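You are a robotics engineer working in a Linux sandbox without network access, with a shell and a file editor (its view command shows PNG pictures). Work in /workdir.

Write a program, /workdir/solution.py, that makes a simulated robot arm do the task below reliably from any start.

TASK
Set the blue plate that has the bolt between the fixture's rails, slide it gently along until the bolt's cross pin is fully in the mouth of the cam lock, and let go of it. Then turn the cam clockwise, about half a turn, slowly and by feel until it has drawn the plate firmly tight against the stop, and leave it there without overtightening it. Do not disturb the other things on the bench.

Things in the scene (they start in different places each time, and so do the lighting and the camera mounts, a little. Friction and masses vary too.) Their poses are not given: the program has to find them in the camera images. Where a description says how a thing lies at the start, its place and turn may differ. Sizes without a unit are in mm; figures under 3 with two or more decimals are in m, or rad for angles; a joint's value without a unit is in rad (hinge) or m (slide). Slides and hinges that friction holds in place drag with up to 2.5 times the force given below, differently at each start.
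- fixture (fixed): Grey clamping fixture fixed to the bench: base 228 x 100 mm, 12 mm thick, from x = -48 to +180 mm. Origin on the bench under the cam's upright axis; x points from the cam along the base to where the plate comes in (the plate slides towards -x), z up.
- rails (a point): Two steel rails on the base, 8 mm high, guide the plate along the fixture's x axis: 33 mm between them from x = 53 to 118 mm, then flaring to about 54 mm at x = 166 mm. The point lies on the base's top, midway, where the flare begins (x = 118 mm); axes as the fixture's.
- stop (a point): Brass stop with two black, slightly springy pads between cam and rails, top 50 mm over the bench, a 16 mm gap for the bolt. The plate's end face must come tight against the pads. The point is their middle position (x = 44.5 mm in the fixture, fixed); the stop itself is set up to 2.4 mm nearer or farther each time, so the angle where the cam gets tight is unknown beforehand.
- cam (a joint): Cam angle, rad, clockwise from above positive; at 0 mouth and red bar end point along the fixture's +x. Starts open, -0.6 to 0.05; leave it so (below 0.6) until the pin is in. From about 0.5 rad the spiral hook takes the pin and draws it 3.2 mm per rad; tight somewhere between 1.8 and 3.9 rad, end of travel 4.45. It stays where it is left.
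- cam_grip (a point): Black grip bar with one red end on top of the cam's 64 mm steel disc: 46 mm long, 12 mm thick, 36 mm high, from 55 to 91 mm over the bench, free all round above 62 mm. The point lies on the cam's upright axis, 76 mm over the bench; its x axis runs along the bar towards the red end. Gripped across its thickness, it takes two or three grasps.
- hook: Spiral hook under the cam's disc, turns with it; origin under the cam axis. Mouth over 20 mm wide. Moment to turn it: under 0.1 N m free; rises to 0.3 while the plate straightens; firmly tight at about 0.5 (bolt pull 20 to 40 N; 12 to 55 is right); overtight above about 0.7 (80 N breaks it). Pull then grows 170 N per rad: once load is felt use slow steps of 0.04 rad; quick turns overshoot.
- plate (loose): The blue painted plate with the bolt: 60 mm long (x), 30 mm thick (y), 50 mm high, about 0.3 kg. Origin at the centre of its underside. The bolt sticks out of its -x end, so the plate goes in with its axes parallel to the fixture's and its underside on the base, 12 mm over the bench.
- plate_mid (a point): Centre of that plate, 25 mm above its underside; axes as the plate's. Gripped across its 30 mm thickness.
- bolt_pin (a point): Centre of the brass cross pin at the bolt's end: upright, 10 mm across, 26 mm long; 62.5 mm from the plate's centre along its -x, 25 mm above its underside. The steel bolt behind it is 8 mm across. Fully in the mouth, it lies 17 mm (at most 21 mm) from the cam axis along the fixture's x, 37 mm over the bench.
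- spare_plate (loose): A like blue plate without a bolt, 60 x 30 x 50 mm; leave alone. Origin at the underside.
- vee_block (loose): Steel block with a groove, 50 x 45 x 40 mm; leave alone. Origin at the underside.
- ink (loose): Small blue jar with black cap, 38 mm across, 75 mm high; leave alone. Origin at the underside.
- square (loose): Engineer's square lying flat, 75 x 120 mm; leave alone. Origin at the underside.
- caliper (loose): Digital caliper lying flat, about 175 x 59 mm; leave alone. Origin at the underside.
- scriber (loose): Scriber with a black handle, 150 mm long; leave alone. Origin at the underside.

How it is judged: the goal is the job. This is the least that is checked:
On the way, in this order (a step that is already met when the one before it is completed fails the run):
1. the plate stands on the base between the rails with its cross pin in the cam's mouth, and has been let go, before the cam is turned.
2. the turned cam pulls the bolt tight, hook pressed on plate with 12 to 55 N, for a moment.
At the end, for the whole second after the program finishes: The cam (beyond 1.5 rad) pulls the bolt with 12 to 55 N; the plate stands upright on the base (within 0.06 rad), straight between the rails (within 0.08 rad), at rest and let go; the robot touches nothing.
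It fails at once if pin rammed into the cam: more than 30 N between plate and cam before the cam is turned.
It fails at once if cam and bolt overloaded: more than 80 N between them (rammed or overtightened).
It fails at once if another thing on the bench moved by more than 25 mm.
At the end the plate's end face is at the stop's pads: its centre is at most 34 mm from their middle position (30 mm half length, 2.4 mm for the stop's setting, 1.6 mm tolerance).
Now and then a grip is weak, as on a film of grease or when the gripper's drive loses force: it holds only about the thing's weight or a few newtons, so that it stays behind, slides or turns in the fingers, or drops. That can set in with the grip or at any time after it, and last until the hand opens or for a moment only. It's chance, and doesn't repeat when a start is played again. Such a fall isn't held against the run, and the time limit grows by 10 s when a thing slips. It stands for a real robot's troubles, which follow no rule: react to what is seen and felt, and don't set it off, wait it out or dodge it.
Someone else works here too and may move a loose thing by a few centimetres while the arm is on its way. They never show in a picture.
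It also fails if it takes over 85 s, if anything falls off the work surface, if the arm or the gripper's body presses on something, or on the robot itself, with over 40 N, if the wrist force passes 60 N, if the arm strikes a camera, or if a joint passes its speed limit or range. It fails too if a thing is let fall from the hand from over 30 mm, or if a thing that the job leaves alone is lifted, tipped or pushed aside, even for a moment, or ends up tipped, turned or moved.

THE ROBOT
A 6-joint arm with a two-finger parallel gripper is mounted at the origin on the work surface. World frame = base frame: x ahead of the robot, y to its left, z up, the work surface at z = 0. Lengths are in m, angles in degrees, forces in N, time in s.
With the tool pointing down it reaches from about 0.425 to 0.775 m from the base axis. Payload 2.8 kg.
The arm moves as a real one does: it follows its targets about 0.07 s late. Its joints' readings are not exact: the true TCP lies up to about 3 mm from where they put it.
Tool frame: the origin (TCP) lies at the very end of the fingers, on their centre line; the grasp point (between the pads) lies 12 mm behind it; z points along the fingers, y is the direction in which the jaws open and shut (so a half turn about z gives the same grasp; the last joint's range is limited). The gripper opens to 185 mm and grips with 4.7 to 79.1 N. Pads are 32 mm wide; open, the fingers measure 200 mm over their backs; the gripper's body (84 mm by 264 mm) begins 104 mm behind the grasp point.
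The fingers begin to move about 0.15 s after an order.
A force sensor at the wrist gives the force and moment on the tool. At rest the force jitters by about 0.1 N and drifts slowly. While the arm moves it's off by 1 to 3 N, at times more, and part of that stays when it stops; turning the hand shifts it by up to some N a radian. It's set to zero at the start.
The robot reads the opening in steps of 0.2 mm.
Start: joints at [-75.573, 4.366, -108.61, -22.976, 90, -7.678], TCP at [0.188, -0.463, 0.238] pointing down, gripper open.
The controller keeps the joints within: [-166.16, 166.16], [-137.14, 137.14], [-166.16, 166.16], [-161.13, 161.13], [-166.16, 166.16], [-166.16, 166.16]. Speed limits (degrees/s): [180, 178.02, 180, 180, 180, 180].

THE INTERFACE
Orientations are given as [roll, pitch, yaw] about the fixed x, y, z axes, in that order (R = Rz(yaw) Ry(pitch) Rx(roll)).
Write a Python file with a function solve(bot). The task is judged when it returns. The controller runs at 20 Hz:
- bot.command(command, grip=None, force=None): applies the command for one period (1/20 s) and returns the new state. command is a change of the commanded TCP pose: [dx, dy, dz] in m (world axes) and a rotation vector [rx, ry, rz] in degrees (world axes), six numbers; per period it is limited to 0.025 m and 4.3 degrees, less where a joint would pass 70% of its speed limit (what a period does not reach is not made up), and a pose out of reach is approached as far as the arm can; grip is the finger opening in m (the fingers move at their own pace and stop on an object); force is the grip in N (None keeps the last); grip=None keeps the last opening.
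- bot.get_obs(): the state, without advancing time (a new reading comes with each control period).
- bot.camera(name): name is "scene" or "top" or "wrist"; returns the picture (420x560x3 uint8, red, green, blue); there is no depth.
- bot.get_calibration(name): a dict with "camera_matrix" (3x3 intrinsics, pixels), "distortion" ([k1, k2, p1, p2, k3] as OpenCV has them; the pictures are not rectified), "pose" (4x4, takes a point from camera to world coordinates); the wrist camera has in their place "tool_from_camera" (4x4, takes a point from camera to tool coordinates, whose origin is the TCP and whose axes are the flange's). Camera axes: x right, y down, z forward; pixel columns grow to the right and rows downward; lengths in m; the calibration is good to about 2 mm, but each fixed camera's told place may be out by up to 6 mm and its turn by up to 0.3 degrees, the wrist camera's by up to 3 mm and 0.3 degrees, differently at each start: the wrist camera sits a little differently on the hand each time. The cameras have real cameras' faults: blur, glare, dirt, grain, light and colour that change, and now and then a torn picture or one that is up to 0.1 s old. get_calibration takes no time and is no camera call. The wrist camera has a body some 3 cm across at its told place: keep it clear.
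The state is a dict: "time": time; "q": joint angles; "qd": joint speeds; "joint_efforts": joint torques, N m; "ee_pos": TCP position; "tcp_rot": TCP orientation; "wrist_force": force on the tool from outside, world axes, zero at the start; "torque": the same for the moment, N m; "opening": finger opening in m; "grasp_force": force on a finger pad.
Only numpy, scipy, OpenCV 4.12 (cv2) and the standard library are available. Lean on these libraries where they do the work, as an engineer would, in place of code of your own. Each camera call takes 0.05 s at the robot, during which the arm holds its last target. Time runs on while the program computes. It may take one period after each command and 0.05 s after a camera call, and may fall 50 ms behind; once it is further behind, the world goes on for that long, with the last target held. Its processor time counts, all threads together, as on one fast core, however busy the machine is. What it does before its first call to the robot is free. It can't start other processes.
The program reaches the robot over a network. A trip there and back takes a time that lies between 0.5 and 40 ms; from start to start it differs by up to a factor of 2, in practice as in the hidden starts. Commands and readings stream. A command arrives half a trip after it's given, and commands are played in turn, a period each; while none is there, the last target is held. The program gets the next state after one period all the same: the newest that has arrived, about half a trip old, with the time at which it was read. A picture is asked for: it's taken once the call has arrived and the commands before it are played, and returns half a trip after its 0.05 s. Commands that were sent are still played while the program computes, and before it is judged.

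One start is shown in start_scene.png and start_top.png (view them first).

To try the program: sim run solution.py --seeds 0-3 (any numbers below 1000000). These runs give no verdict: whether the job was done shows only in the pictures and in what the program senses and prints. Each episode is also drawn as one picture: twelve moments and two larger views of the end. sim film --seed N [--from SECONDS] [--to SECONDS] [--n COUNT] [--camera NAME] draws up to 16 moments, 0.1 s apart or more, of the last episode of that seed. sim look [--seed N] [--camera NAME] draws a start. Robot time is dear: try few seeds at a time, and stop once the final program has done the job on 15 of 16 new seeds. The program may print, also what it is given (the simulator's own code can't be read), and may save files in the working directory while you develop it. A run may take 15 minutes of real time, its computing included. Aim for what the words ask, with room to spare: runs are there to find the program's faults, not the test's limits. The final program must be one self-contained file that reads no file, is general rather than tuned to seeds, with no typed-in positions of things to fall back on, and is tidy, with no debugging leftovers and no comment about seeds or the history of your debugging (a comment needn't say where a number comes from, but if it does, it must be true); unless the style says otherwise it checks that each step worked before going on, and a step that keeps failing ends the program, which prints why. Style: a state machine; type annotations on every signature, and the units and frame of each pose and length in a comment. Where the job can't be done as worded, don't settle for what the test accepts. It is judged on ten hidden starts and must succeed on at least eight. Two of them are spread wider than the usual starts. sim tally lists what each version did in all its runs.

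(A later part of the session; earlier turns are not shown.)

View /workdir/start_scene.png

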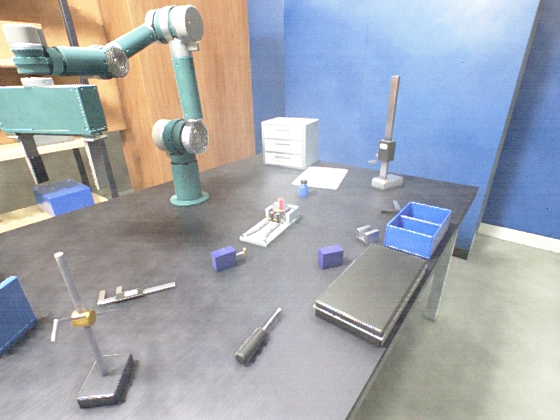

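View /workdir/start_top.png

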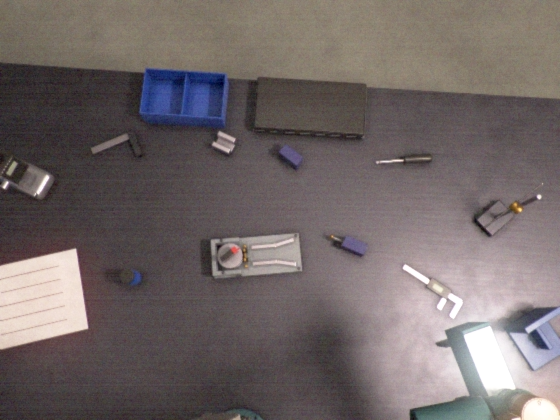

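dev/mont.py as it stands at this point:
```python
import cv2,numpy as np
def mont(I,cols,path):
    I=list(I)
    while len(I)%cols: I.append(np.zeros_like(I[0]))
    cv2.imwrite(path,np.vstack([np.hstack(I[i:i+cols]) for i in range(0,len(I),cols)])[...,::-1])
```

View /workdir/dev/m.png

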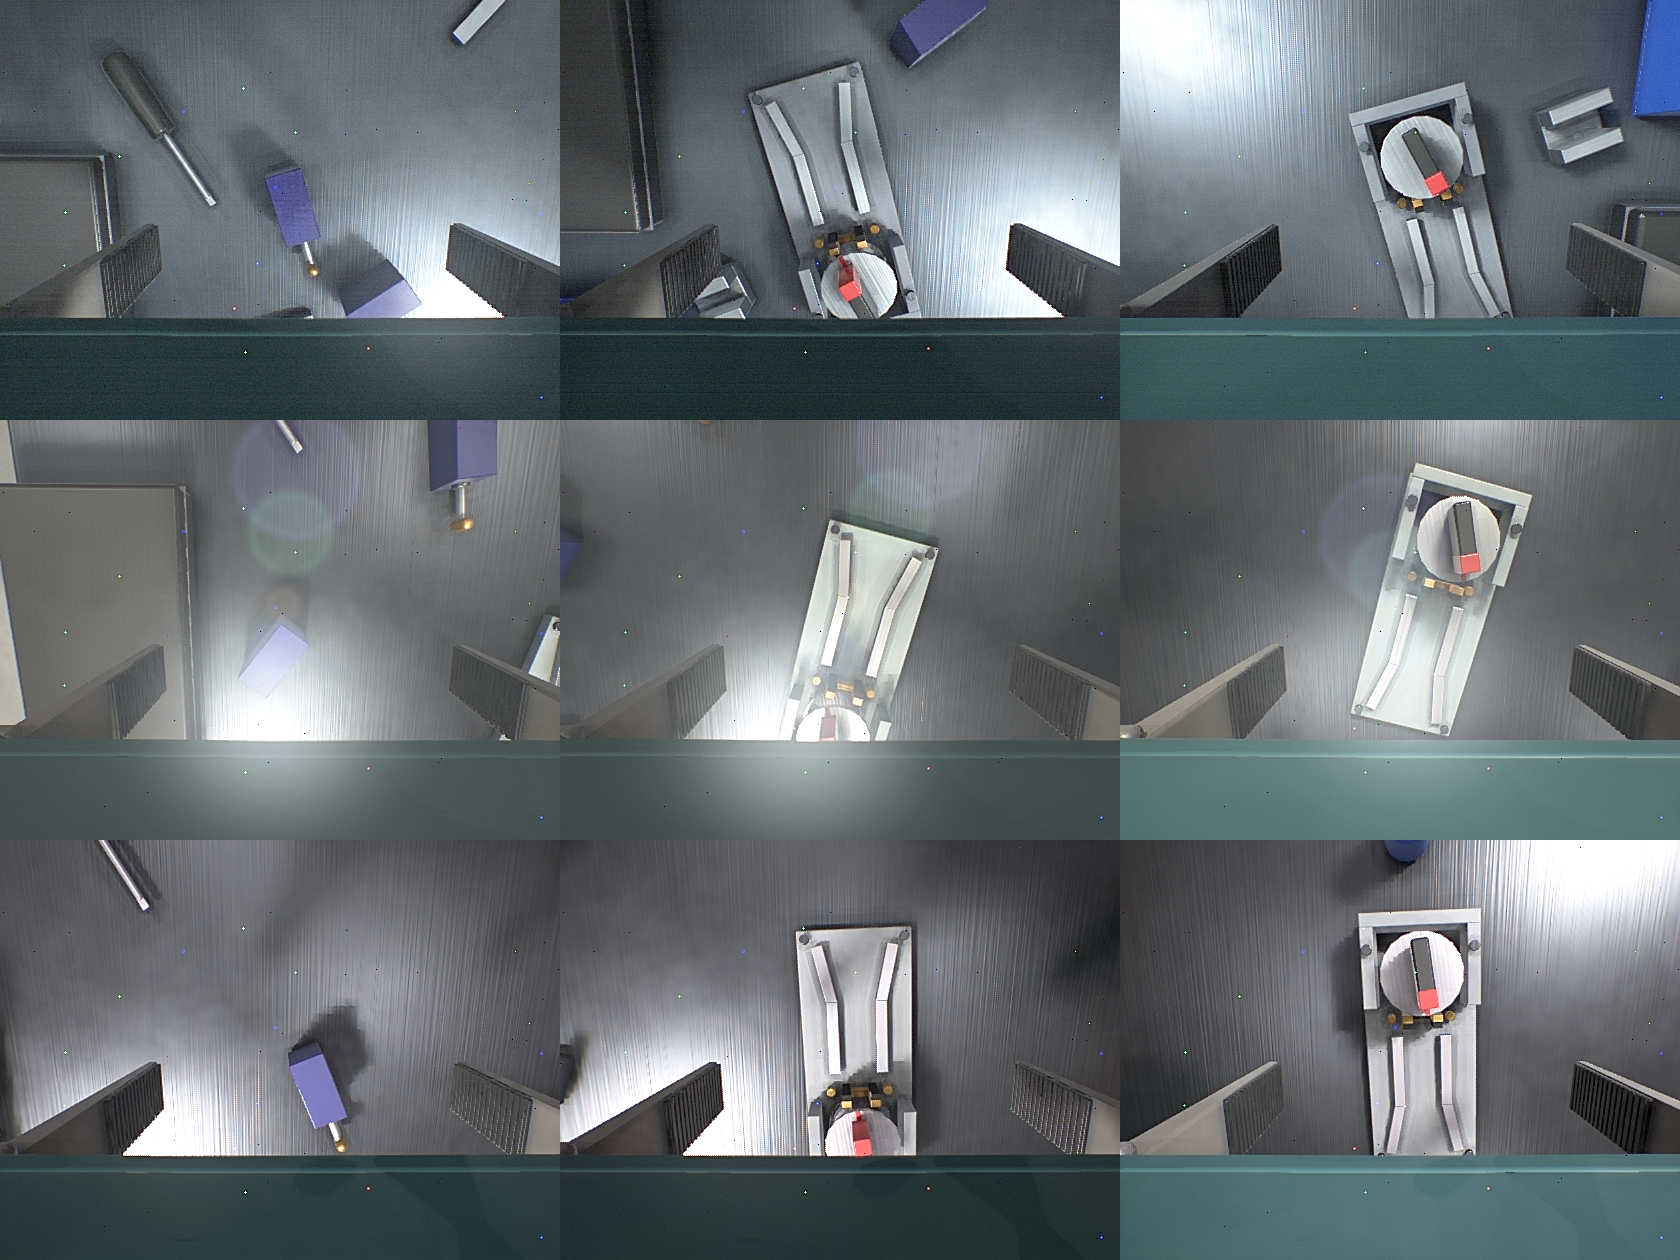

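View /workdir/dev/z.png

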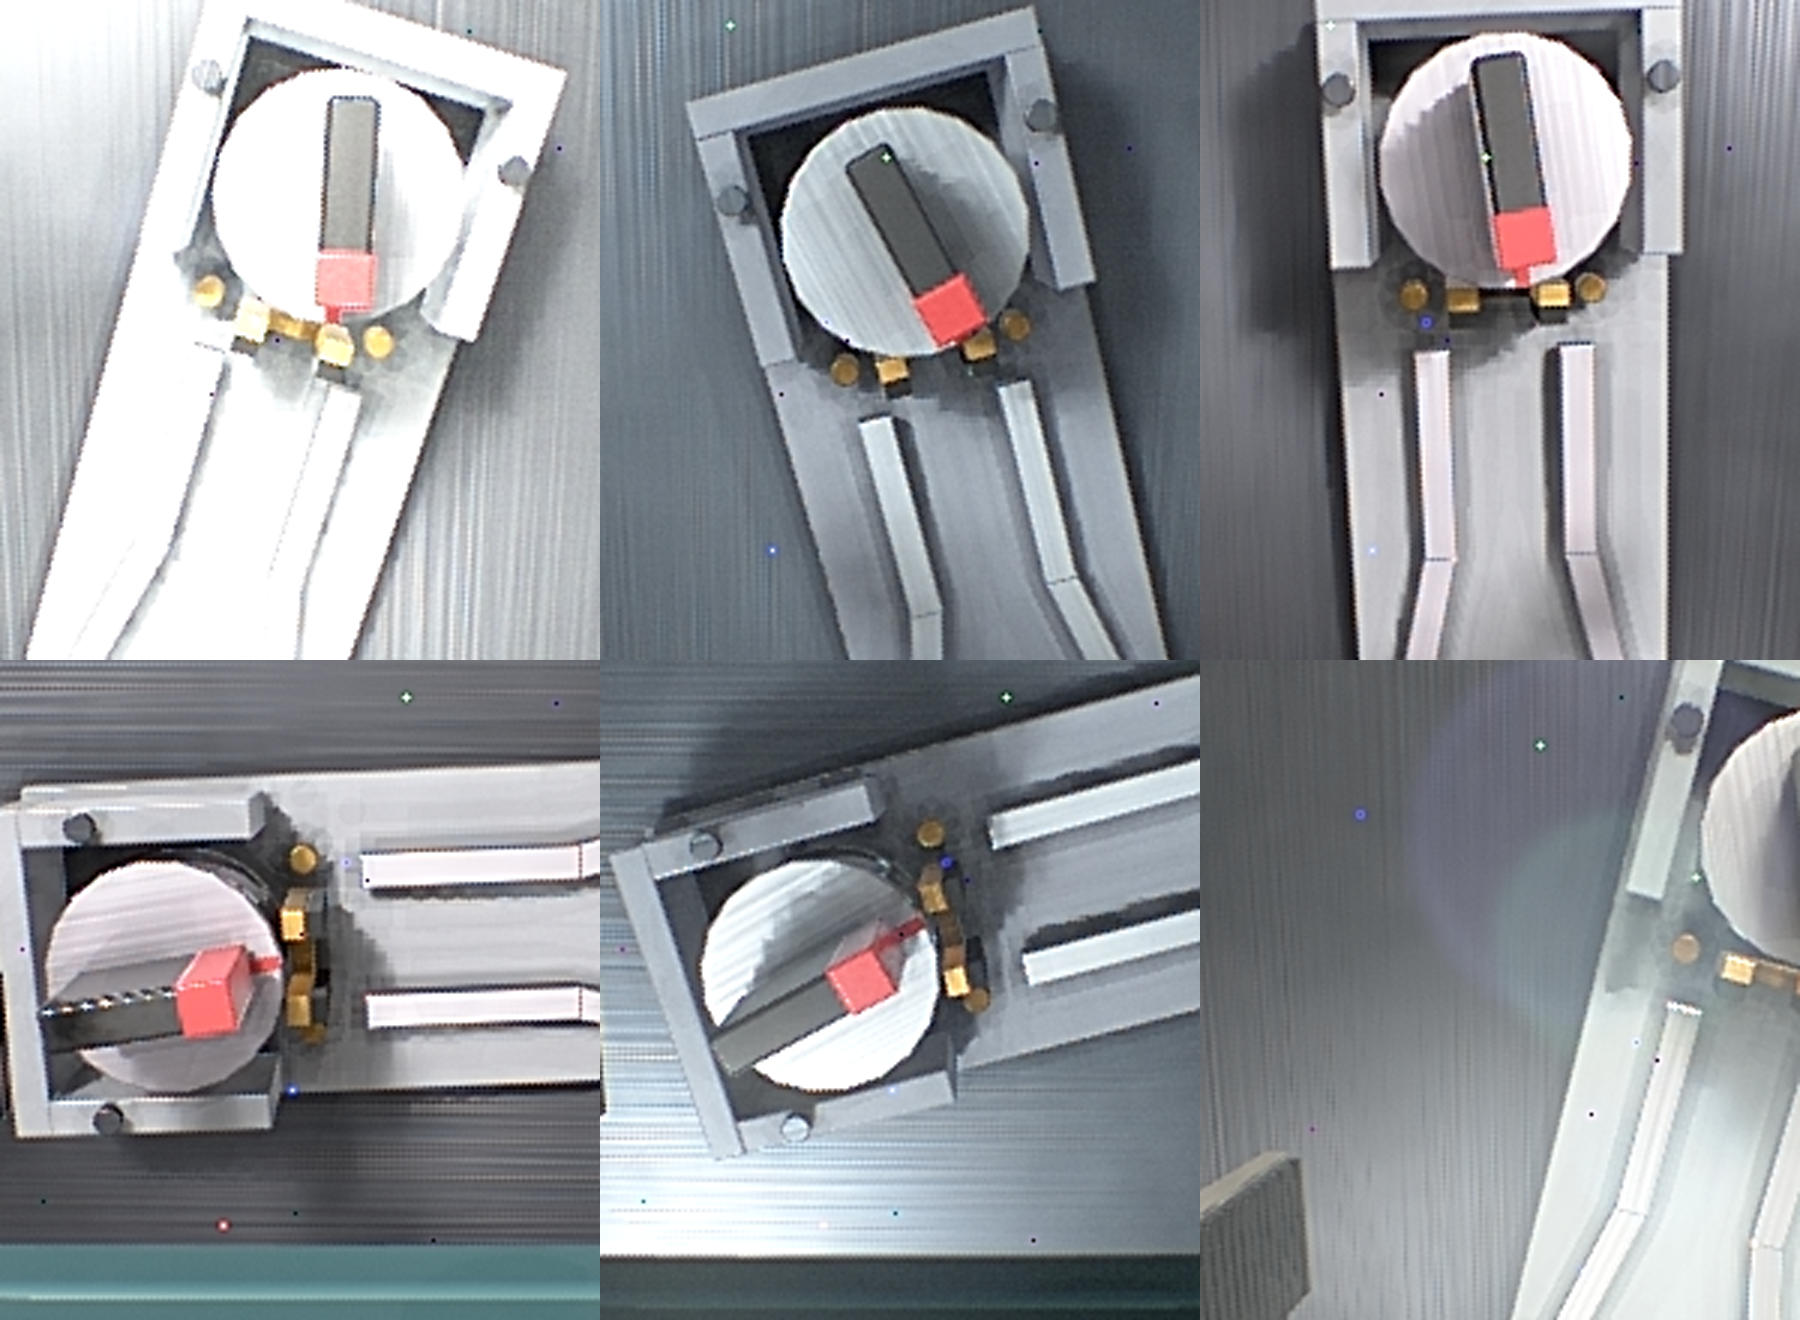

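```bash
cd /workdir/dev; cat > vis.py <<'E'
from __future__ import annotations

import itertools
from dataclasses import dataclass, field
from enum import Enum, auto
from typing import Any, Callable, Iterable, Sequence

import cv2
import numpy as np
from scipy import ndimage, optimize
from scipy.spatial.transform import Rotation

Array = np.ndarray
MM = 1e-3

# Fixture: lengths in m, fixture frame.
BASE_X = (-48 * MM, 180 * MM)
BASE_HALF_WIDTH = 50 * MM
BASE_TOP = 12 * MM
RAIL_TOP = 20 * MM
BAR_TOP = 91 * MM
BAR_THICKNESS = 12 * MM
RED_END = np.array([17, 0, 91]) * MM  # middle of the red end's top, cam frame

# Plate: lengths in m, plate frame.
PLATE_SIZE = np.array([60, 30, 50]) * MM
PLATE_MID = np.array([0, 0, 25]) * MM
PIN = np.array([-62.5, 0, 25]) * MM

BODY_ROW = 310  # px; below this row the wrist camera sees the gripper's body


# ---------------------------------------------------------------- geometry

def pose(position: Sequence[float], yaw: float = 0.0, pitch: float = 0.0, roll: float = 0.0) -> Array:
    """4x4 pose from a position (m) and fixed-axis angles (rad), all in the parent frame."""
    result = np.eye(4)
    result[:3, :3] = Rotation.from_euler("xyz", [roll, pitch, yaw]).as_matrix()
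    result[:3, 3] = position
    return result


def nudge(step: Array) -> Array:
    """4x4 pose from a shift (m) and a rotation vector (rad), in the frame it is applied to."""
    result = np.eye(4)
    result[:3, :3] = cv2.Rodrigues(np.asarray(step[3:], float))[0]
    result[:3, 3] = step[:3]
    return result


def apply(frame: Array, points: Array) -> Array:
    """Points (m) given in `frame`, expressed in its parent frame."""
    return np.asarray(points) @ frame[:3, :3].T + frame[:3, 3]


def yaw_of(frame: Array) -> float:
    """Heading (rad) of a frame's x axis in its parent frame."""
    return float(np.arctan2(frame[1, 0], frame[0, 0]))


def wrap(angle: float) -> float:
    """The same angle (rad) within -pi..pi."""
    return (angle + np.pi) % (2 * np.pi) - np.pi


def corners(low: Sequence[float], high: Sequence[float]) -> Array:
    """The eight corners of an axis-parallel box, in the unit and frame of its limits."""
    return np.array(list(itertools.product(*zip(low, high))), float)


# ---------------------------------------------------------------- edge models

@dataclass
class Edges:
    """Short straight pieces of a thing's edges; m, in the thing's frame."""
    start: Array
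    end: Array
    blue: Array  # True on the outline of blue paint, which then runs anticlockwise as seen


Shape = Callable[[Array], Edges]  # the edges seen from an eye point (m, the thing's frame)


def polyline(points: Sequence[Sequence[float]], blue: bool = False) -> Edges:
    """A line through points (m, the thing's frame), cut into pieces of about 6 mm."""
    points = np.asarray(points, float)
    cuts = [np.linspace(a, b, max(1, round(np.linalg.norm(b - a) / (6 * MM))) + 1)
            for a, b in zip(points, points[1:])]
    start, end = np.vstack([c[:-1] for c in cuts]), np.vstack([c[1:] for c in cuts])
    return Edges(start, end, np.full(len(start), blue))


def level_line(height: float, *points: Sequence[float]) -> Edges:
    """A level line through (x, y) points; mm, in the thing's frame."""
    return polyline(np.array([(x, y, height) for x, y in points]) * MM)


def join(parts: Sequence[Edges]) -> Edges:
    """All the pieces of several lines."""
    return Edges(np.vstack([p.start for p in parts]), np.vstack([p.end for p in parts]),
                 np.concatenate([p.blue for p in parts]))


G = dict(h=50, xe=24, w=10, rw=8, fx=166, fy=27)
def fixture_shape(_eye: Array) -> Edges:
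    """Upper edges of the base, the rails, the cam's housing and the cam's disc."""
    h, xe, w, rw, fx, fy = G.values()
    circle = np.linspace(0, 2 * np.pi, 33)
    parts = [level_line(12, (40, -50), (180, -50), (180, 50), (40, 50)),
             level_line(h, (xe, -50), (-48, -50), (-48, 50), (xe, 50)),
             level_line(55, *zip(32 * np.cos(circle), 32 * np.sin(circle)))]
    for side, out in itertools.product((-1, 1), (0, rw)):
        parts.append(level_line(20, *[(x, side * (y + out)) for x, y in ((56, 16.5), (118, 16.5), (fx, fy))]))
    return join(parts)


def bar_shape(_eye: Array) -> Edges:
    """Upper edges of the cam's grip bar."""
    return level_line(91, (-23, -6), (23, -6), (23, 6), (-23, 6), (-23, -6))


def plate_shape(eye: Array) -> Edges:
    """The edges of a plate's body that can be seen from `eye` (m, plate frame)."""
    half, axes, parts = PLATE_SIZE / 2, np.eye(3), []
    for (i, j), si, sj in itertools.product(((0, 1), (1, 2), (2, 0)), (-1, 1), (-1, 1)):
        sees_i, sees_j = si * (eye - PLATE_MID)[i] > half[i], sj * (eye - PLATE_MID)[j] > half[j]
        if sees_i or sees_j:
            middle = PLATE_MID + (si * axes[i] + sj * axes[j]) * half
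            along = si * sj * (1 if sees_i else -1) * axes[3 - i - j] * (half - 1.5 * MM)
            parts.append(polyline([middle - along, middle + along], blue=sees_i != sees_j))
    return join(parts)


# ---------------------------------------------------------------- pictures

class View:
    """One picture, split into colour cues, and the camera that took it."""

    def __init__(self, picture: Array, calibration: dict[str, Array], camera: Array) -> None:
        self.matrix = np.asarray(calibration["camera_matrix"], float)
        self.distortion = np.asarray(calibration["distortion"], float)
        self.camera = camera  # pose of the camera; m, world frame
        self.picture = picture
        smooth = cv2.GaussianBlur(picture.astype(np.float32), (0, 0), 0.8)
        red, green, blue = cv2.split(np.log(smooth + 25))
        self.grey = green
        self.blue = blue - green
        self.red = red - np.maximum(green, blue) - np.abs(green - blue)
        self.brass = (red + green) / 2 - blue
        self.clear = np.zeros(green.shape, np.uint8)  # 1 where the scene can be seen
        self.clear[3:-3, 3:-3] = 1

    def project(self, points: Array, frame: Array) -> Array:
        """Pixels of points (m) given in `frame` (a pose in the world frame)."""
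        local = apply(np.linalg.inv(self.camera) @ frame, points).reshape(-1, 3)
        rays = np.c_[np.clip(local[:, :2] / np.maximum(local[:, 2:], 0.01), -1.3, 1.3), np.ones(len(local))]
        return cv2.projectPoints(rays, np.zeros(3), np.zeros(3), self.matrix, self.distortion)[0][:, 0]

    def locate(self, pixel: Array, height: float) -> Array:
        """The point (m, world frame) seen at a pixel, if it lies `height` m over the bench."""
        flat = cv2.undistortPoints(np.array([[pixel]], float), self.matrix, self.distortion).ravel()
        ray = self.camera[:3, :3] @ np.append(flat, 1.0)
        return self.camera[:3, 3] + ray * (height - self.camera[2, 3]) / ray[2]

    def scale(self, point: Array) -> float:
        """Pixels per m at a point (m, world frame)."""
        return float(self.matrix[0, 0] / np.linalg.norm(point - self.camera[:3, 3]))

    def eye(self, frame: Array) -> Array:
        """The camera's place (m) in `frame` (a pose in the world frame)."""
        return apply(np.linalg.inv(frame), self.camera[:3, 3])

    def silhouette(self, points: Array, frame: Array, margin: int) -> Array:
        """Mask of the convex body with these corners (m, in `frame`), grown by `margin` px."""
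        hull = cv2.convexHull(np.rint(self.project(points, frame)).astype(np.int32))
        mask = cv2.fillConvexPoly(np.zeros_like(self.clear), hull, 1)
        return cv2.polylines(mask, [hull], True, 1, 2 * margin + 1).astype(bool)

    def spots(self, cue: Array, size: float, height: float, least: float) -> list[Array]:
        """Places (m, world frame) within reach where a cue has a spot `size` m wide, best first."""
        sigma = 0.3 * size * self.scale(self.locate(self.matrix[:2, 2], height))
        contrast = cv2.GaussianBlur(cue, (0, 0), sigma) - cv2.blur(cue, (int(10 * sigma) | 1,) * 2)
        peaks = (contrast == ndimage.maximum_filter(contrast, int(5 * sigma) | 1)) & (contrast > least)
        rows, columns = np.nonzero(peaks & (self.clear > 0))
        order = np.argsort(-contrast[rows, columns])[:60]
        places = [self.locate(np.array([columns[k], rows[k]]), height) for k in order]
        return [p for p in places if p[0] > 0 and 0.33 < np.hypot(p[0], p[1]) < 0.84]


def sample(image: Array, pixels: Array) -> Array:
    """Interpolated values of an image at an array of (column, row) pixels."""
    grid = pixels.astype(np.float32).reshape(len(pixels), -1, 2)
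    return cv2.remap(image, grid, None, cv2.INTER_LINEAR, borderMode=cv2.BORDER_REPLICATE).reshape(pixels.shape[:-1])


def edge_pixels(view: View, edges: Edges, frame: Array) -> tuple[Array, Array, Array]:
    """Middles, spans and outward unit normals (px) of the edges of a thing at `frame` (world)."""
    start, end = np.split(view.project(np.vstack([edges.start, edges.end]), frame), 2)
    span = end - start
    normal = span[:, ::-1] * [-1, 1] / np.maximum(np.linalg.norm(span, axis=1, keepdims=True), 1e-6)
    return (start + end) / 2, span, normal


def edge_strength(view: View, edges: Edges, pixels: Array, span: Array, across: Array) -> Array:
    """Contrast between `pixels` (piece, trial, 2) plus and minus `across`, along each piece (px)."""
    points = pixels[:, :, None] + span[:, None, None] * np.array([-1 / 3, 0, 1 / 3])[:, None]
    inner, outer = points - across[:, None, None], points + across[:, None, None]
    strength = np.abs((sample(view.grey, inner) - sample(view.grey, outer)).mean(axis=2))
    if edges.blue.any():
        paint = np.maximum((sample(view.blue, inner) - sample(view.blue, outer)).mean(axis=2), 0)
        strength = np.where(edges.blue[:, None], 2 * paint + np.minimum(strength, 2 * paint), 0.5 * strength)
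    return strength * sample(view.clear, pixels)


def search(view: View, shape: Shape, guesses: Iterable[Array], reach: float, step: float) -> tuple[float, Array]:
    """Score (0..1) and world pose of the best guess, each shifted by up to `reach` in `step`s (m)."""
    best = (-1.0, np.eye(4), np.zeros(2))
    ticks = step * np.arange(-round(reach / step), round(reach / step) + 1)
    grid = np.array(list(itertools.product(ticks, ticks)))
    for guess in guesses:
        edges, scale = shape(view.eye(guess)), view.scale(guess[:3, 3])
        middle, span, normal = edge_pixels(view, edges, guess)
        strength = edge_strength(view, edges, middle[:, None] + grid * scale, span, normal * max(1.0, 0.7 * step * scale))
        scores = np.tanh(strength / 0.2).mean(axis=0)
        if scores.max() > best[0]:
            best = (float(scores.max()), guess, grid[scores.argmax()] * scale)
    score, guess, shift = best
    found = guess.copy()
    found[:3, 3] = view.locate(view.project(np.zeros(3), guess)[0] + shift, guess[2, 3])
    return score, found


def match_edges(view: View, shape: Shape, frame: Array, reach: float) -> tuple[Array, Array, Array, Array]:
    """Model points (m, the thing's frame), their edge pixels within `reach` px, normals, weights."""
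    edges = shape(view.eye(frame))
    middle, span, normal = edge_pixels(view, edges, frame)
    offsets = np.linspace(-reach, reach, 41)
    strength = edge_strength(view, edges, middle[:, None] + offsets[:, None] * normal[:, None], span, normal)
    peaks = np.zeros_like(strength)
    peaks[:, 1:-1] = strength[:, 1:-1] * (strength[:, 1:-1] >= np.maximum(strength[:, :-2], strength[:, 2:]))
    pick = np.argmax(peaks * np.exp(-0.5 * (offsets / reach) ** 2), axis=1)
    weight = np.tanh((peaks[np.arange(len(pick)), pick] / 0.06) ** 2)
    seen = sample(view.clear, middle) > 0
    pixels = middle + offsets[pick, None] * normal
    return ((edges.start + edges.end) / 2)[seen], pixels[seen], normal[seen], weight[seen]


@dataclass
class Fit:
    """A model fitted to pictures."""
    frame: Array  # pose of the thing; m, world frame
    mount: Array  # correction of the camera's pose; m, camera frame
    quality: float  # share of the visible edges that were found, in the worst picture


def fit(views: Sequence[View], shape: Shape, guess: Array, play: Array, mount_play: Array = np.zeros(6),
        reaches: Sequence[float] = (5, 3, 2)) -> Fit:
    """Fit a model's edges to pictures, starting at `guess` (a pose in the world frame).

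    `play` and `mount_play` are the expected errors (3 x m, 3 x rad, own frame) of the guess and
    of the camera's mount; zero holds a value fixed. `reaches` are the search widths (px) per round.
    """
    spread = np.concatenate([play, mount_play])
    basis = np.diag(spread)[:, spread > 0]

    def apparent(values: Array) -> list[Array]:
        thing, mount = (nudge(step) for step in np.split(basis @ values, 2))
        return [v.camera @ np.linalg.inv(v.camera @ mount) @ guess @ thing for v in views]

    def misses(values: Array) -> list[Array]:
        return [np.sum((view.project(points, frame) - pixels) * normal, axis=1)
                for view, frame, (points, pixels, normal, _) in zip(views, apparent(values), matches)]

    def residuals(values: Array) -> Array:
        return np.concatenate([miss * match[3] for miss, match in zip(misses(values), matches)] + [0.25 * values] * 16)

    solution = np.zeros(basis.shape[1])
    for reach in reaches:
        matches = [match_edges(view, shape, frame, reach) for view, frame in zip(views, apparent(solution))]
        if min(len(match[0]) for match in matches) < 8:
            return Fit(guess, np.eye(4), 0.0)
        solution = optimize.least_squares(residuals, solution, loss="cauchy", f_scale=reach / 4, max_nfev=8).x
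    quality = min(float(np.mean((np.abs(miss) < 1.2) * match[3])) for miss, match in zip(misses(solution), matches))
    thing, mount = (nudge(step) for step in np.split(basis @ solution, 2))
    return Fit(guess @ thing, mount, quality)


# Expected errors of a guess: x, y, z in m and turns about them in rad, in the thing's own frame.
PLAY_LEVEL = np.array([0.01, 0.01, 0, 0, 0, 0.1])
PLAY_HEIGHT = np.array([0.01, 0.01, 0.01, 0, 0, 0.1])
PLAY_MOUNT = np.array([0.002, 0.002, 0.002, 0.003, 0.003, 0.003])


def find_fixture(view: View) -> tuple[float, Array]:
    """Score and rough pose (m, world frame) of the fixture, sought around every red spot."""
    guesses = [pose(spot, yaw) @ pose(-apply(pose([0, 0, 0], 0.3), RED_END))
               for spot in view.spots(view.red, 12 * MM, BAR_TOP, 0.03)[:3]
               for yaw in np.radians(np.arange(0, 360, 3))]
    return search(view, fixture_shape, guesses, 10 * MM, 2.5 * MM) if guesses else (0.0, np.eye(4))


def pin_evidence(view: View, plate: Array) -> float:
    """How brass-coloured the picture is where a plate at `plate` (world frame) has its pin."""
    pixel, scale = view.project(PIN + [0, 0, 8 * MM], plate)[0], view.scale(plate[:3, 3])
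    if not sample(view.clear, pixel[None])[0]:
        return 0.0
    patch = cv2.getRectSubPix(view.brass, (int(40 * MM * scale) | 1,) * 2, tuple(pixel))
    core = cv2.getRectSubPix(view.brass, (int(14 * MM * scale) | 1,) * 2, tuple(pixel))
    return float(np.percentile(core, 85) - np.median(patch))


def find_plates(view: View) -> list[tuple[float, float, Fit]]:
    found = []
    for spot in view.spots(view.blue, 40 * MM, 40 * MM, 0.03)[:8]:
        guesses = [pose([spot[0], spot[1], 0], yaw) for yaw in np.radians(np.arange(0, 180, 10))]
        score, rough = search(view, plate_shape, guesses, 15 * MM, 3 * MM)
        result = fit([view], plate_shape, rough, PLAY_LEVEL)
        result.frame = max((result.frame, result.frame @ pose([0, 0, 0], np.pi)), key=lambda f: pin_evidence(view, f))
        found.append((score, pin_evidence(view, result.frame), result))
    return found
E
cat > t1.py <<'E'
import pickle,time,vis
from vis import *
from mont import mont
np.set_printoptions(precision=2,suppress=True,linewidth=160)
def wv(d,k):
    n,I,o=d['w'][k]; r=np.radians(o['tcp_rot']); T=pose(o['ee_pos'],r[2],r[1],r[0])
    v=View(np.median(I,0).astype(np.uint8),d['cal']['wrist'],T@d['cal']['wrist']['tool_from_camera']); v.clear[310:]=0
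    for s in(-1,1): v.clear[v.silhouette(corners([-.016,s*o['opening']/2,-.116],[.016,s*(o['opening']/2+.008),0]),T,4)]=0
    return v
def draw(v,items,c=None,z=2,w=140):
    im=cv2.resize(v.picture,None,fx=z,fy=z,interpolation=cv2.INTER_CUBIC)
    for sh,f in items:
        e=sh(v.eye(f))
        for p in v.project((e.start+e.end)/2,f): cv2.circle(im,tuple(np.rint(((p+.5)*z-.5)*16).astype(int)),16,(0,255,0),-1,cv2.LINE_AA,4)
    if c is None: return im
    return cv2.getRectSubPix(im,(2*w*z,2*w*z),tuple(v.project(c,np.eye(4))[0]*z))
def ds(f): return np.r_[f[:3,3]*1e3,np.degrees(yaw_of(f))]
if __name__=='__main__':
  O=[]
  for s in range(4):
    d=pickle.load(open(f'sv{s}.pkl','rb')); print('seed',s)
    V=[View(np.median(d[n],0).astype(np.uint8),d['cal'][n],d['cal'][n]['pose']) for n in('top','scene')]+[wv(d,k) for k in range(len(d['w']))]
    for i,v in enumerate(V):
        t=time.process_time(); sc,f=find_fixture(v); t1=time.process_time(); P=find_plates(v)
        print(i,'fix %.2f'%sc,ds(f),'t %.2f %.2f'%(t1-t,time.process_time()-t1))
        for a,b,r in P:
            if a>.35: print('       plate %.2f pin %.2f q %.2f'%(a,b,r.quality),ds(r.frame))
    W=[V[-4],V[-3],V[-2]]; f=find_fixture(W[2])[1]; t=time.process_time()
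    r=fit(W,fixture_shape,f,PLAY_LEVEL,PLAY_MOUNT,(8,6,4,3,2,2)); print('FIT',ds(r.frame),r.quality,r.mount[:3,3]*1e3,Rotation.from_matrix(r.mount[:3,:3]).as_rotvec(degrees=True),time.process_time()-t)
    for v in V[2:]: v.camera=v.camera@r.mount
    for v in V[-5:]:
        q=fit([v],fixture_shape,r.frame,PLAY_HEIGHT); print('   ',ds(q.frame),q.quality)
    O+=[draw(v,[(fixture_shape,r.frame)],apply(r.frame,[.06,0,.02])) for v in W]
  mont(O[:3]+O[3:6]+O[9:],3,'m.png')
E
OMP_NUM_THREADS=1 python3 t1.py
```

View /workdir/dev/m.png

```text
seed 0
0 fix 0.73 [ 460.6    79.31    0.   -105.  ] t 1.55 0.44
       plate 0.68 pin 0.00 q 0.83 [ 724.48 -133.84    0.   -155.42]
       plate 0.77 pin 0.27 q 0.82 [ 537.1  -184.77    0.   -113.47]
       plate 0.51 pin 0.02 q 0.44 [825.3  138.7    0.   -74.59]
       plate 0.37 pin 0.00 q 0.34 [ 310.53 -669.57    0.   -146.99]
       plate 0.40 pin 0.00 q 0.35 [ 257.99 -713.06    0.    -55.49]
       plate 0.35 pin 0.03 q 0.40 [ 359.68 -724.53    0.    -71.37]
1 fix 0.65 [ 473.33   70.57    0.   -111.  ] t 1.20 0.44
       plate 0.84 pin 0.09 q 0.93 [391.12 327.22   0.   -58.6 ]
       plate 0.50 pin 0.06 q 0.56 [795.61 200.72   0.   -77.39]
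       plate 0.52 pin 0.01 q 0.64 [829.45 134.25  -0.    17.94]
       plate 0.45 pin 0.09 q 0.73 [ 186.34 -649.43    0.     -4.91]
       plate 0.65 pin 0.15 q 0.87 [ 520.14 -179.56    0.   -125.35]
       plate 0.36 pin 0.15 q 0.56 [ 362.48 -573.86    0.    170.28]
2 fix 0.16 [ 630.64 -184.45    0.      0.  ] t 1.25 0.06
       plate 0.58 pin 0.15 q 0.89 [ 530.77 -184.42    0.   -116.  ]
3 fix 0.16 [ 726.79 -190.25    0.    -90.  ] t 1.60 0.11
4 fix 0.16 [ 583.33 -185.06    0.    -78.  ] t 2.21 0.21
       plate 0.69 pin 0.23 q 0.87 [ 531.93 -184.31    0.   -116.25]
       plate 0.64 pin 0.00 q 0.77 [ 719.74 -132.58    0.     21.46]
5 fix 0.17 [ 597.52 -197.42    0.     12.  ] t 2.20 0.20
       plate 0.62 pin 0.28 q 0.75 [ 530.79 -184.46    0.   -115.45]
       plate 0.62 pin 0.00 q 0.78 [ 719.39 -132.82    0.   -157.8 ]
6 fix 0.19 [ 544.64 -151.71    0.    147.  ] t 2.16 0.10
       plate 0.69 pin 0.00 q 0.93 [ 721.98 -134.73    0.     22.86]
7 fix 0.41 [ 459.46   73.63    0.   -108.  ] t 1.68 0.01
8 fix 0.53 [ 454.02   75.7     0.   -105.  ] t 1.95 0.11
       plate 0.43 pin 0.46 q 0.83 [ 528.54 -190.47    0.   -114.86]
9 fix 0.47 [ 462.39   72.37    0.   -108.  ] t 1.92 0.02
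10 fix 0.22 [580.22  15.45   0.   162.  ] t 1.42 0.01
FIT [ 459.83   74.76    0.   -106.92] 0.5709180235862732 [-0.82 -2.45  0.85] [0.14 0.04 0.01] 0.38544878799999793
    [ 460.12   74.62    1.12 -106.9 ] 0.5594594478607178
    [ 460.     74.83   -0.01 -107.02] 0.5712621808052063
    [ 460.02   75.02    0.74 -106.78] 0.575649619102478
    [ 459.81   74.29   -0.28 -107.01] 0.6184170246124268
    [ 461.66   76.66   -0.22 -107.79] 0.6175855994224548
seed 1
0 fix 0.75 [606.97  84.01   0.   -75.  ] t 2.12 0.80
       plate 0.64 pin 0.27 q 0.73 [ 627.3  -218.6     0.    -69.99]
       plate 0.64 pin 0.01 q 0.74 [ 549.43 -130.03    0.   -143.71]
       plate 0.49 pin 0.03 q 0.56 [813.19 151.49   0.   -83.76]
       plate 0.38 pin 0.00 q 0.38 [ 250.82 -701.12    0.    -54.65]
       plate 0.40 pin 0.05 q 0.41 [ 304.62 -663.16    0.    -91.61]
1 fix 0.73 [614.71  69.75   0.   -75.  ] t 2.08 0.77
       plate 0.83 pin -0.03 q 0.93 [389.94 370.23   0.   -58.79]
       plate 0.49 pin 0.11 q 0.66 [799.21 183.69   0.   -71.41]
       plate 0.37 pin 0.12 q 0.73 [ 194.97 -649.33   -0.     -5.92]
       plate 0.59 pin 0.00 q 0.76 [ 557.24 -145.28    0.     39.5 ]
       plate 0.46 pin 0.15 q 0.76 [ 635.16 -229.95    0.    -67.34]
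2 fix 0.24 [ 665.74 -247.78    0.     93.  ] t 2.13 0.18
       plate 0.88 pin 0.35 q 0.87 [ 634.88 -228.34    0.    -72.28]
       plate 0.85 pin 0.02 q 1.00 [ 555.87 -139.5     0.   -144.04]
3 fix 0.22 [ 634.53 -232.14    0.    -48.  ] t 1.93 0.12
       plate 0.86 pin 0.39 q 0.88 [ 634.39 -227.51    0.    -72.52]
       plate 0.55 pin 0.03 q 0.99 [ 555.11 -139.09    0.     35.52]
4 fix 0.27 [ 612.77 -213.27    0.     72.  ] t 1.29 0.12
       plate 0.78 pin 0.01 q 0.85 [ 554.93 -138.76    0.   -144.49]
       plate 0.70 pin 0.41 q 0.72 [ 635.28 -229.05    0.    -74.34]
5 fix 0.23 [ 569.35 -193.33    0.     84.  ] t 1.34 0.11
       plate 0.72 pin 0.01 q 0.87 [ 555.56 -140.32    0.   -142.2 ]
       plate 0.67 pin 0.48 q 0.82 [ 634.88 -229.65    0.    -72.53]
6 fix 0.77 [617.51  71.81   0.   -75.  ] t 1.60 0.19
       plate 0.77 pin 0.00 q 0.78 [ 556.17 -140.5     0.     37.16]
7 fix 0.68 [614.6   74.55   0.   -75.  ] t 1.46 0.01
8 fix 0.78 [611.27  71.38   0.   -75.  ] t 1.35 0.07
9 fix 0.64 [611.76  66.68   0.   -75.  ] t 1.93 0.01
10 fix 0.38 [605.62  74.12   0.   -72.  ] t 1.29 0.01
FIT [613.46  70.41   0.   -74.73] 0.6390515565872192 [ 1.53 -2.53 -0.  ] [ 0.03  0.02 -0.01] 0.21341636900000083
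    [613.82  70.15  -0.27 -74.62] 0.806035578250885
    [613.38  70.51   0.25 -74.71] 0.806161105632782
    [613.66  70.42   0.15 -74.8 ] 0.6736637949943542
    [613.5   69.55  -1.82 -74.57] 0.7068448662757874
    [613.17  70.32  -0.68 -74.48] 0.6433981657028198
seed 2
0 fix 0.73 [ 461.41   23.66    0.   -102.  ] t 1.27 0.54
       plate 0.74 pin 0.04 q 0.71 [ 728.69 -128.25    0.     71.15]
       plate 0.73 pin 0.35 q 0.79 [ 582.85 -304.04    0.    -83.9 ]
       plate 0.54 pin 0.04 q 0.51 [830.69 140.07   0.   -76.66]
       plate 0.44 pin 0.06 q 0.58 [ 428.44  268.11    0.   -117.15]
       plate 0.44 pin 0.00 q 0.55 [ 332.18 -660.18    0.    -54.28]
       plate 0.40 pin 0.02 q 0.49 [ 287.02 -737.29    0.   -176.33]
       plate 0.52 pin 0.02 q 0.61 [ 366.8  -727.68    0.    106.49]
1 fix 0.72 [ 466.87   22.53    0.   -108.  ] t 1.81 0.75
       plate 0.82 pin 0.18 q 0.93 [ 573.57 -303.43    0.    -80.93]
       plate 0.86 pin 0.00 q 0.81 [ 720.06 -126.32   -0.   -131.29]
       plate 0.54 pin -0.00 q 0.54 [831.89 129.59  -0.    17.21]
       plate 0.47 pin 0.09 q 0.64 [ 195.13 -647.62    0.     -4.44]
       plate 0.62 pin 0.10 q 0.66 [429.37 319.92   0.   -68.21]
2 fix 0.14 [ 591.2 -298.3    0.  -177. ] t 1.89 0.37
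       plate 0.80 pin 0.37 q 0.90 [ 570.91 -303.81    0.    -83.42]
       plate 0.47 pin 0.01 q 0.52 [ 723.74 -123.39    0.     56.42]
       plate 0.38 pin 0.05 q 0.41 [ 738.99 -296.83    0.   -145.29]
3 fix 0.12 [ 619.02 -282.95    0.      0.  ] t 2.14 0.39
       plate 0.52 pin 0.44 q 0.79 [ 570.54 -303.45    0.    -83.5 ]
       plate 0.38 pin 0.01 q 0.52 [ 721.44 -127.26    0.   -127.  ]
4 fix 0.13 [ 657.   -122.32    0.    165.  ] t 1.95 0.27
       plate 0.67 pin 0.01 q 0.89 [ 720.27 -129.83    0.   -127.87]
5 fix 0.27 [ 423.48 -210.25    0.     87.  ] t 2.12 0.01
6 fix 0.79 [ 457.91   18.81    0.   -105.  ] t 1.95 0.01
7 fix 0.59 [ 461.34   14.11    0.   -105.  ] t 1.53 0.11
8 fix 0.53 [ 460.67   16.46    0.   -105.  ] t 2.13 0.09
       plate 0.47 pin 0.00 q 0.68 [442.83  43.75   0.   165.85]
FIT [ 460.35   19.91    0.   -104.52] 0.6680192351341248 [-1.25 -2.77 -0.69] [ 0.12 -0.03  0.  ] 0.21160379900000237
    [ 459.9    19.78    0.67 -104.5 ] 0.7195883393287659
    [ 460.34   19.97    0.88 -104.47] 0.7403804659843445
    [ 460.43   19.76   -0.28 -104.63] 0.7128258347511292
    [ 460.41   18.9    -1.68 -104.55] 0.6745312213897705
    [ 459.53   19.27   -1.03 -104.4 ] 0.7580841779708862
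seed 3
0 fix 0.85 [413.75 195.56   0.   -87.  ] t 1.56 0.71
       plate 0.72 pin 0.00 q 0.78 [ 709.58  -78.23   -0.   -149.53]
       plate 0.78 pin 0.27 q 0.92 [ 497.58 -175.27    0.    -64.62]
       plate 0.51 pin 0.04 q 0.46 [827.3  138.11   0.   -89.4 ]
       plate 0.43 pin 0.01 q 0.45 [ 312.49 -673.61    0.     33.8 ]
       plate 0.39 pin 0.01 q 0.29 [ 258.06 -715.44    0.    -61.68]
       plate 0.43 pin 0.00 q 0.56 [ 353.35 -720.38    0.    119.14]
1 fix 0.62 [458.53 146.1    0.   120.  ] t 1.35 0.46
       plate 0.82 pin 0.16 q 0.88 [ 497.81 -172.52    0.    -68.22]
       plate 0.96 pin 0.00 q 0.98 [708.72 -76.38   0.    30.55]
       plate 0.56 pin 0.11 q 0.64 [ 196.07 -647.01    0.     -6.38]
       plate 0.62 pin 0.01 q 0.68 [412.88 297.48   0.   114.5 ]
       plate 0.44 pin 0.01 q 0.49 [835.2  120.88  -0.   172.28]
       plate 0.38 pin 0.02 q 0.46 [ 339.09 -659.9     0.    173.29]
2 fix 0.19 [ 477.76 -180.23    0.     81.  ] t 2.06 0.19
       plate 0.93 pin 0.38 q 0.85 [ 482.55 -149.67    0.    -67.47]
3 fix 0.18 [ 494.23 -149.13    0.    -87.  ] t 1.97 0.06
       plate 0.94 pin 0.47 q 0.89 [ 482.12 -149.74    0.    -66.62]
4 fix 0.16 [501.09 -89.48   0.   -90.  ] t 1.34 0.36
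       plate 0.65 pin 0.50 q 0.75 [ 483.52 -148.15    0.    -68.08]
       plate 0.89 pin 0.04 q 0.84 [ 708.82  -73.56    0.   -148.83]
5 fix 0.21 [699.43 -93.12   0.    57.  ] t 2.04 0.11
       plate 0.90 pin 0.01 q 0.82 [ 707.22  -74.19    0.   -148.33]
6 fix 0.80 [413.46 200.28   0.   -87.  ] t 2.00 0.10
       plate 0.38 pin 0.00 q 0.38 [ 710.4   146.99    0.   -115.72]
7 fix 0.64 [413.73 199.99   0.   -87.  ] t 2.09 0.01
8 fix 0.76 [413.38 197.69   0.   -87.  ] t 2.05 0.19
9 fix 0.70 [414.58 196.45   0.   -87.  ] t 1.43 0.01
10 fix 0.44 [418.11 197.06   0.   -90.  ] t 1.29 0.06
       plate 0.36 pin 0.02 q 0.37 [ 391.47  297.82    0.   -139.92]
FIT [415.63 196.68   0.   -87.46] 0.6867847442626953 [ 0.05 -1.13  1.02] [ 0.1  -0.05 -0.01] 0.19424414499999898
    [415.95 196.75  -0.09 -87.61] 0.800342857837677
    [415.46 196.85   0.81 -87.39] 0.7626511454582214
    [415.78 196.68  -0.03 -87.53] 0.7351316809654236
    [415.7  196.39  -0.8  -87.52] 0.7423199415206909
    [415.92 196.88   0.17 -87.83] 0.7158910036087036
```

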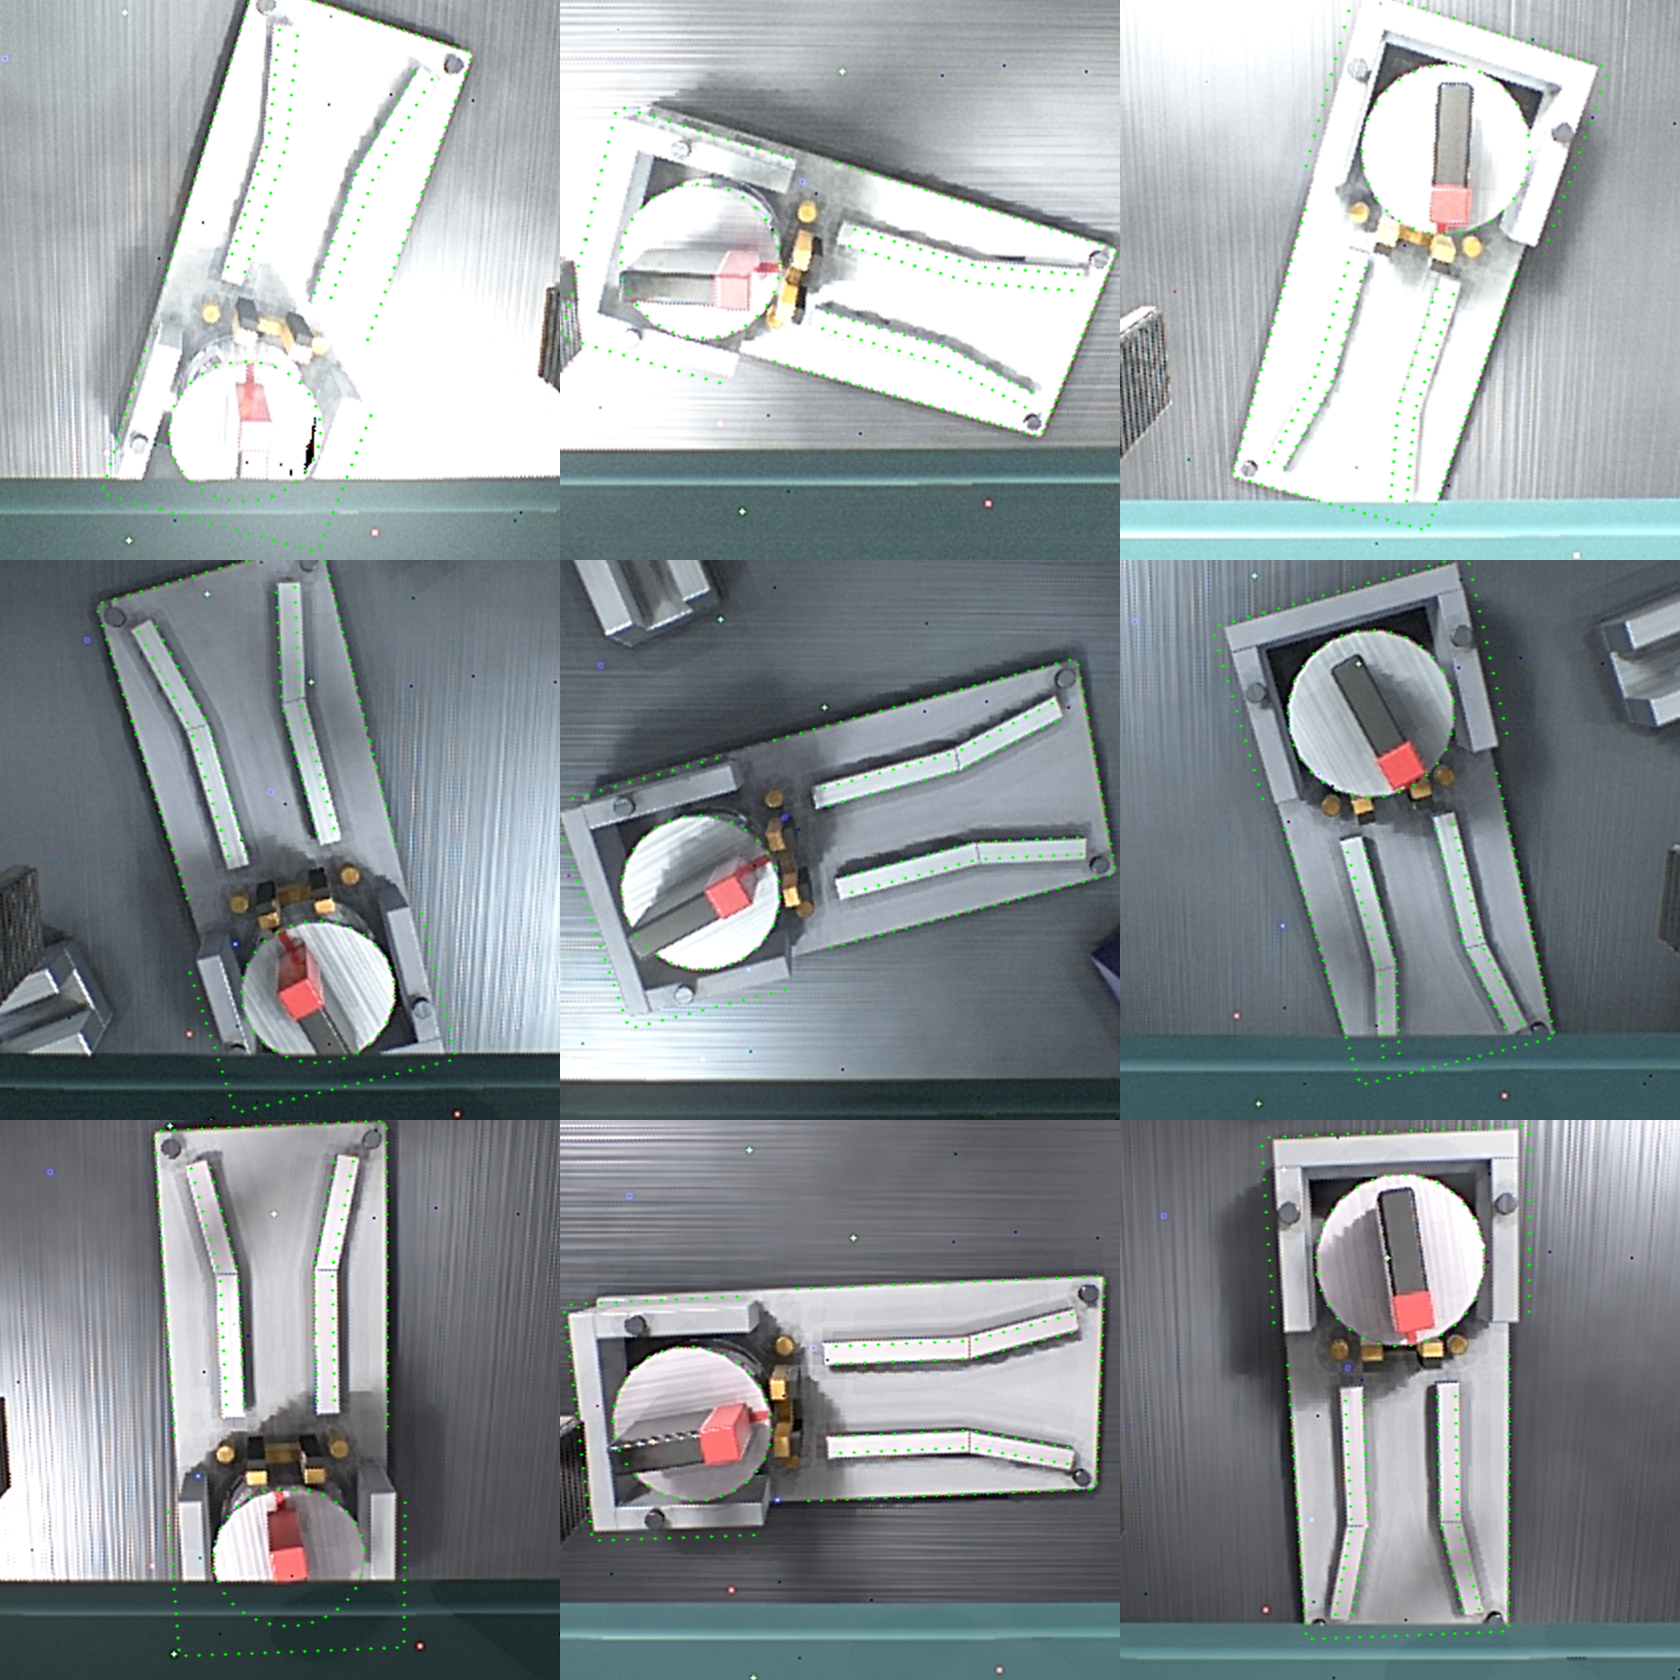

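```bash
cd /workdir/dev; cat > t2.py <<'E'
from t1 import *
vis.G['rw']=10
def mk(h=None,yo=48,xb=-46):
    c=np.linspace(0,2*np.pi,33)
    P=[level_line(12,(40,-50),(180,-50),(180,50),(40,50)),level_line(55,*zip(32*np.cos(c),32*np.sin(c)))]
    for side,out in itertools.product((-1,1),(0,10)): P.append(level_line(20,*[(x,side*(y+out)) for x,y in((56,16.5),(118,16.5),(164,26.6))]))
    return join(P)
E0=mk(); D=[]
for s in range(4):
    d=pickle.load(open(f'sv{s}.pkl','rb')); W=[wv(d,k) for k in(-5,-4,-3,-2,-1)]
    f=find_fixture(W[2])[1]; r=fit(W,lambda e:E0,f,PLAY_LEVEL,PLAY_MOUNT,(8,6,4,3,2,2)); print(ds(r.frame),r.quality,r.mount[:3,3]*1e3)
    for v in W: v.camera=v.camera@r.mount; D.append((v,r.frame))
def sc(e):
    t=0
    for v,f in D:
        m,sp,n=edge_pixels(v,e,f); t+=np.tanh(edge_strength(v,e,m[:,None],sp,n)/.3).mean()
    return t/len(D)
def best(fn,*R): print(sorted([(round(float(sc(fn(*p))),3),)+tuple(map(float,p)) for p in itertools.product(*R)])[-4:])
best(lambda h,y:join([level_line(h,(-40,s*y),(20,s*y)) for s in(-1,1)]),np.arange(36,58,2),np.arange(45,51,.5))
best(lambda h,x:level_line(h,(x,-40),(x,40)),np.arange(36,58,2),np.arange(-50,-43,.5))
best(lambda h,y:join([level_line(h,(60,s*y),(115,s*y)) for s in(-1,1)]),[20],np.arange(22,30,.25))
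best(lambda h,y:join([level_line(h,(60,s*y),(115,s*y)) for s in(-1,1)]),[20],np.arange(13,20,.25))
best(lambda h,y:join([level_line(h,(60,s*y),(175,s*y)) for s in(-1,1)]),[12],np.arange(47,53,.25))
best(lambda h,x:level_line(h,(x,-40),(x,40)),[12],np.arange(177,183,.25))
c=np.linspace(0,2*np.pi,33)
best(lambda h,r,x:level_line(h,*zip(x+r*np.cos(c),r*np.sin(c))),[53,55,57],[31.5,32,32.5],[-1,-.5,0,.5,1])
E
OMP_NUM_THREADS=1 python3 t2.py
```

```text
[ 459.65   75.1     0.   -106.74] 0.7070744037628174 [-1.36 -2.72  1.51]
[613.42  70.56   0.   -74.72] 0.9702520370483398 [ 0.52 -2.63  0.44]
[ 459.65   20.12    0.   -104.12] 0.9664416313171387 [-0.77 -3.03 -1.  ]
[415.55 196.99   0.   -87.49] 0.97782301902771 [-0.21 -1.26  1.83]
[(0.543, 48.0, 46.0), (0.543, 50.0, 46.0), (0.547, 46.0, 46.5), (0.547, 48.0, 46.5)]
[(0.376, 48.0, -46.5), (0.384, 46.0, -47.5), (0.391, 50.0, -46.5), (0.4, 48.0, -47.0)]
[(0.585, 20.0, 26.75), (0.609, 20.0, 26.0), (0.611, 20.0, 26.5), (0.62, 20.0, 26.25)]
[(0.654, 20.0, 16.25), (0.658, 20.0, 17.0), (0.673, 20.0, 16.5), (0.674, 20.0, 16.75)]
[(0.771, 12.0, 50.5), (0.785, 12.0, 49.75), (0.786, 12.0, 50.25), (0.79, 12.0, 50.0)]
[(0.606, 12.0, 180.5), (0.608, 12.0, 179.75), (0.613, 12.0, 180.0), (0.613, 12.0, 180.25)]
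[(0.66, 55.0, 32.0, -0.5), (0.664, 55.0, 31.5, 0.0), (0.667, 55.0, 32.0, 0.5), (0.68, 55.0, 32.0, 0.0)]
```

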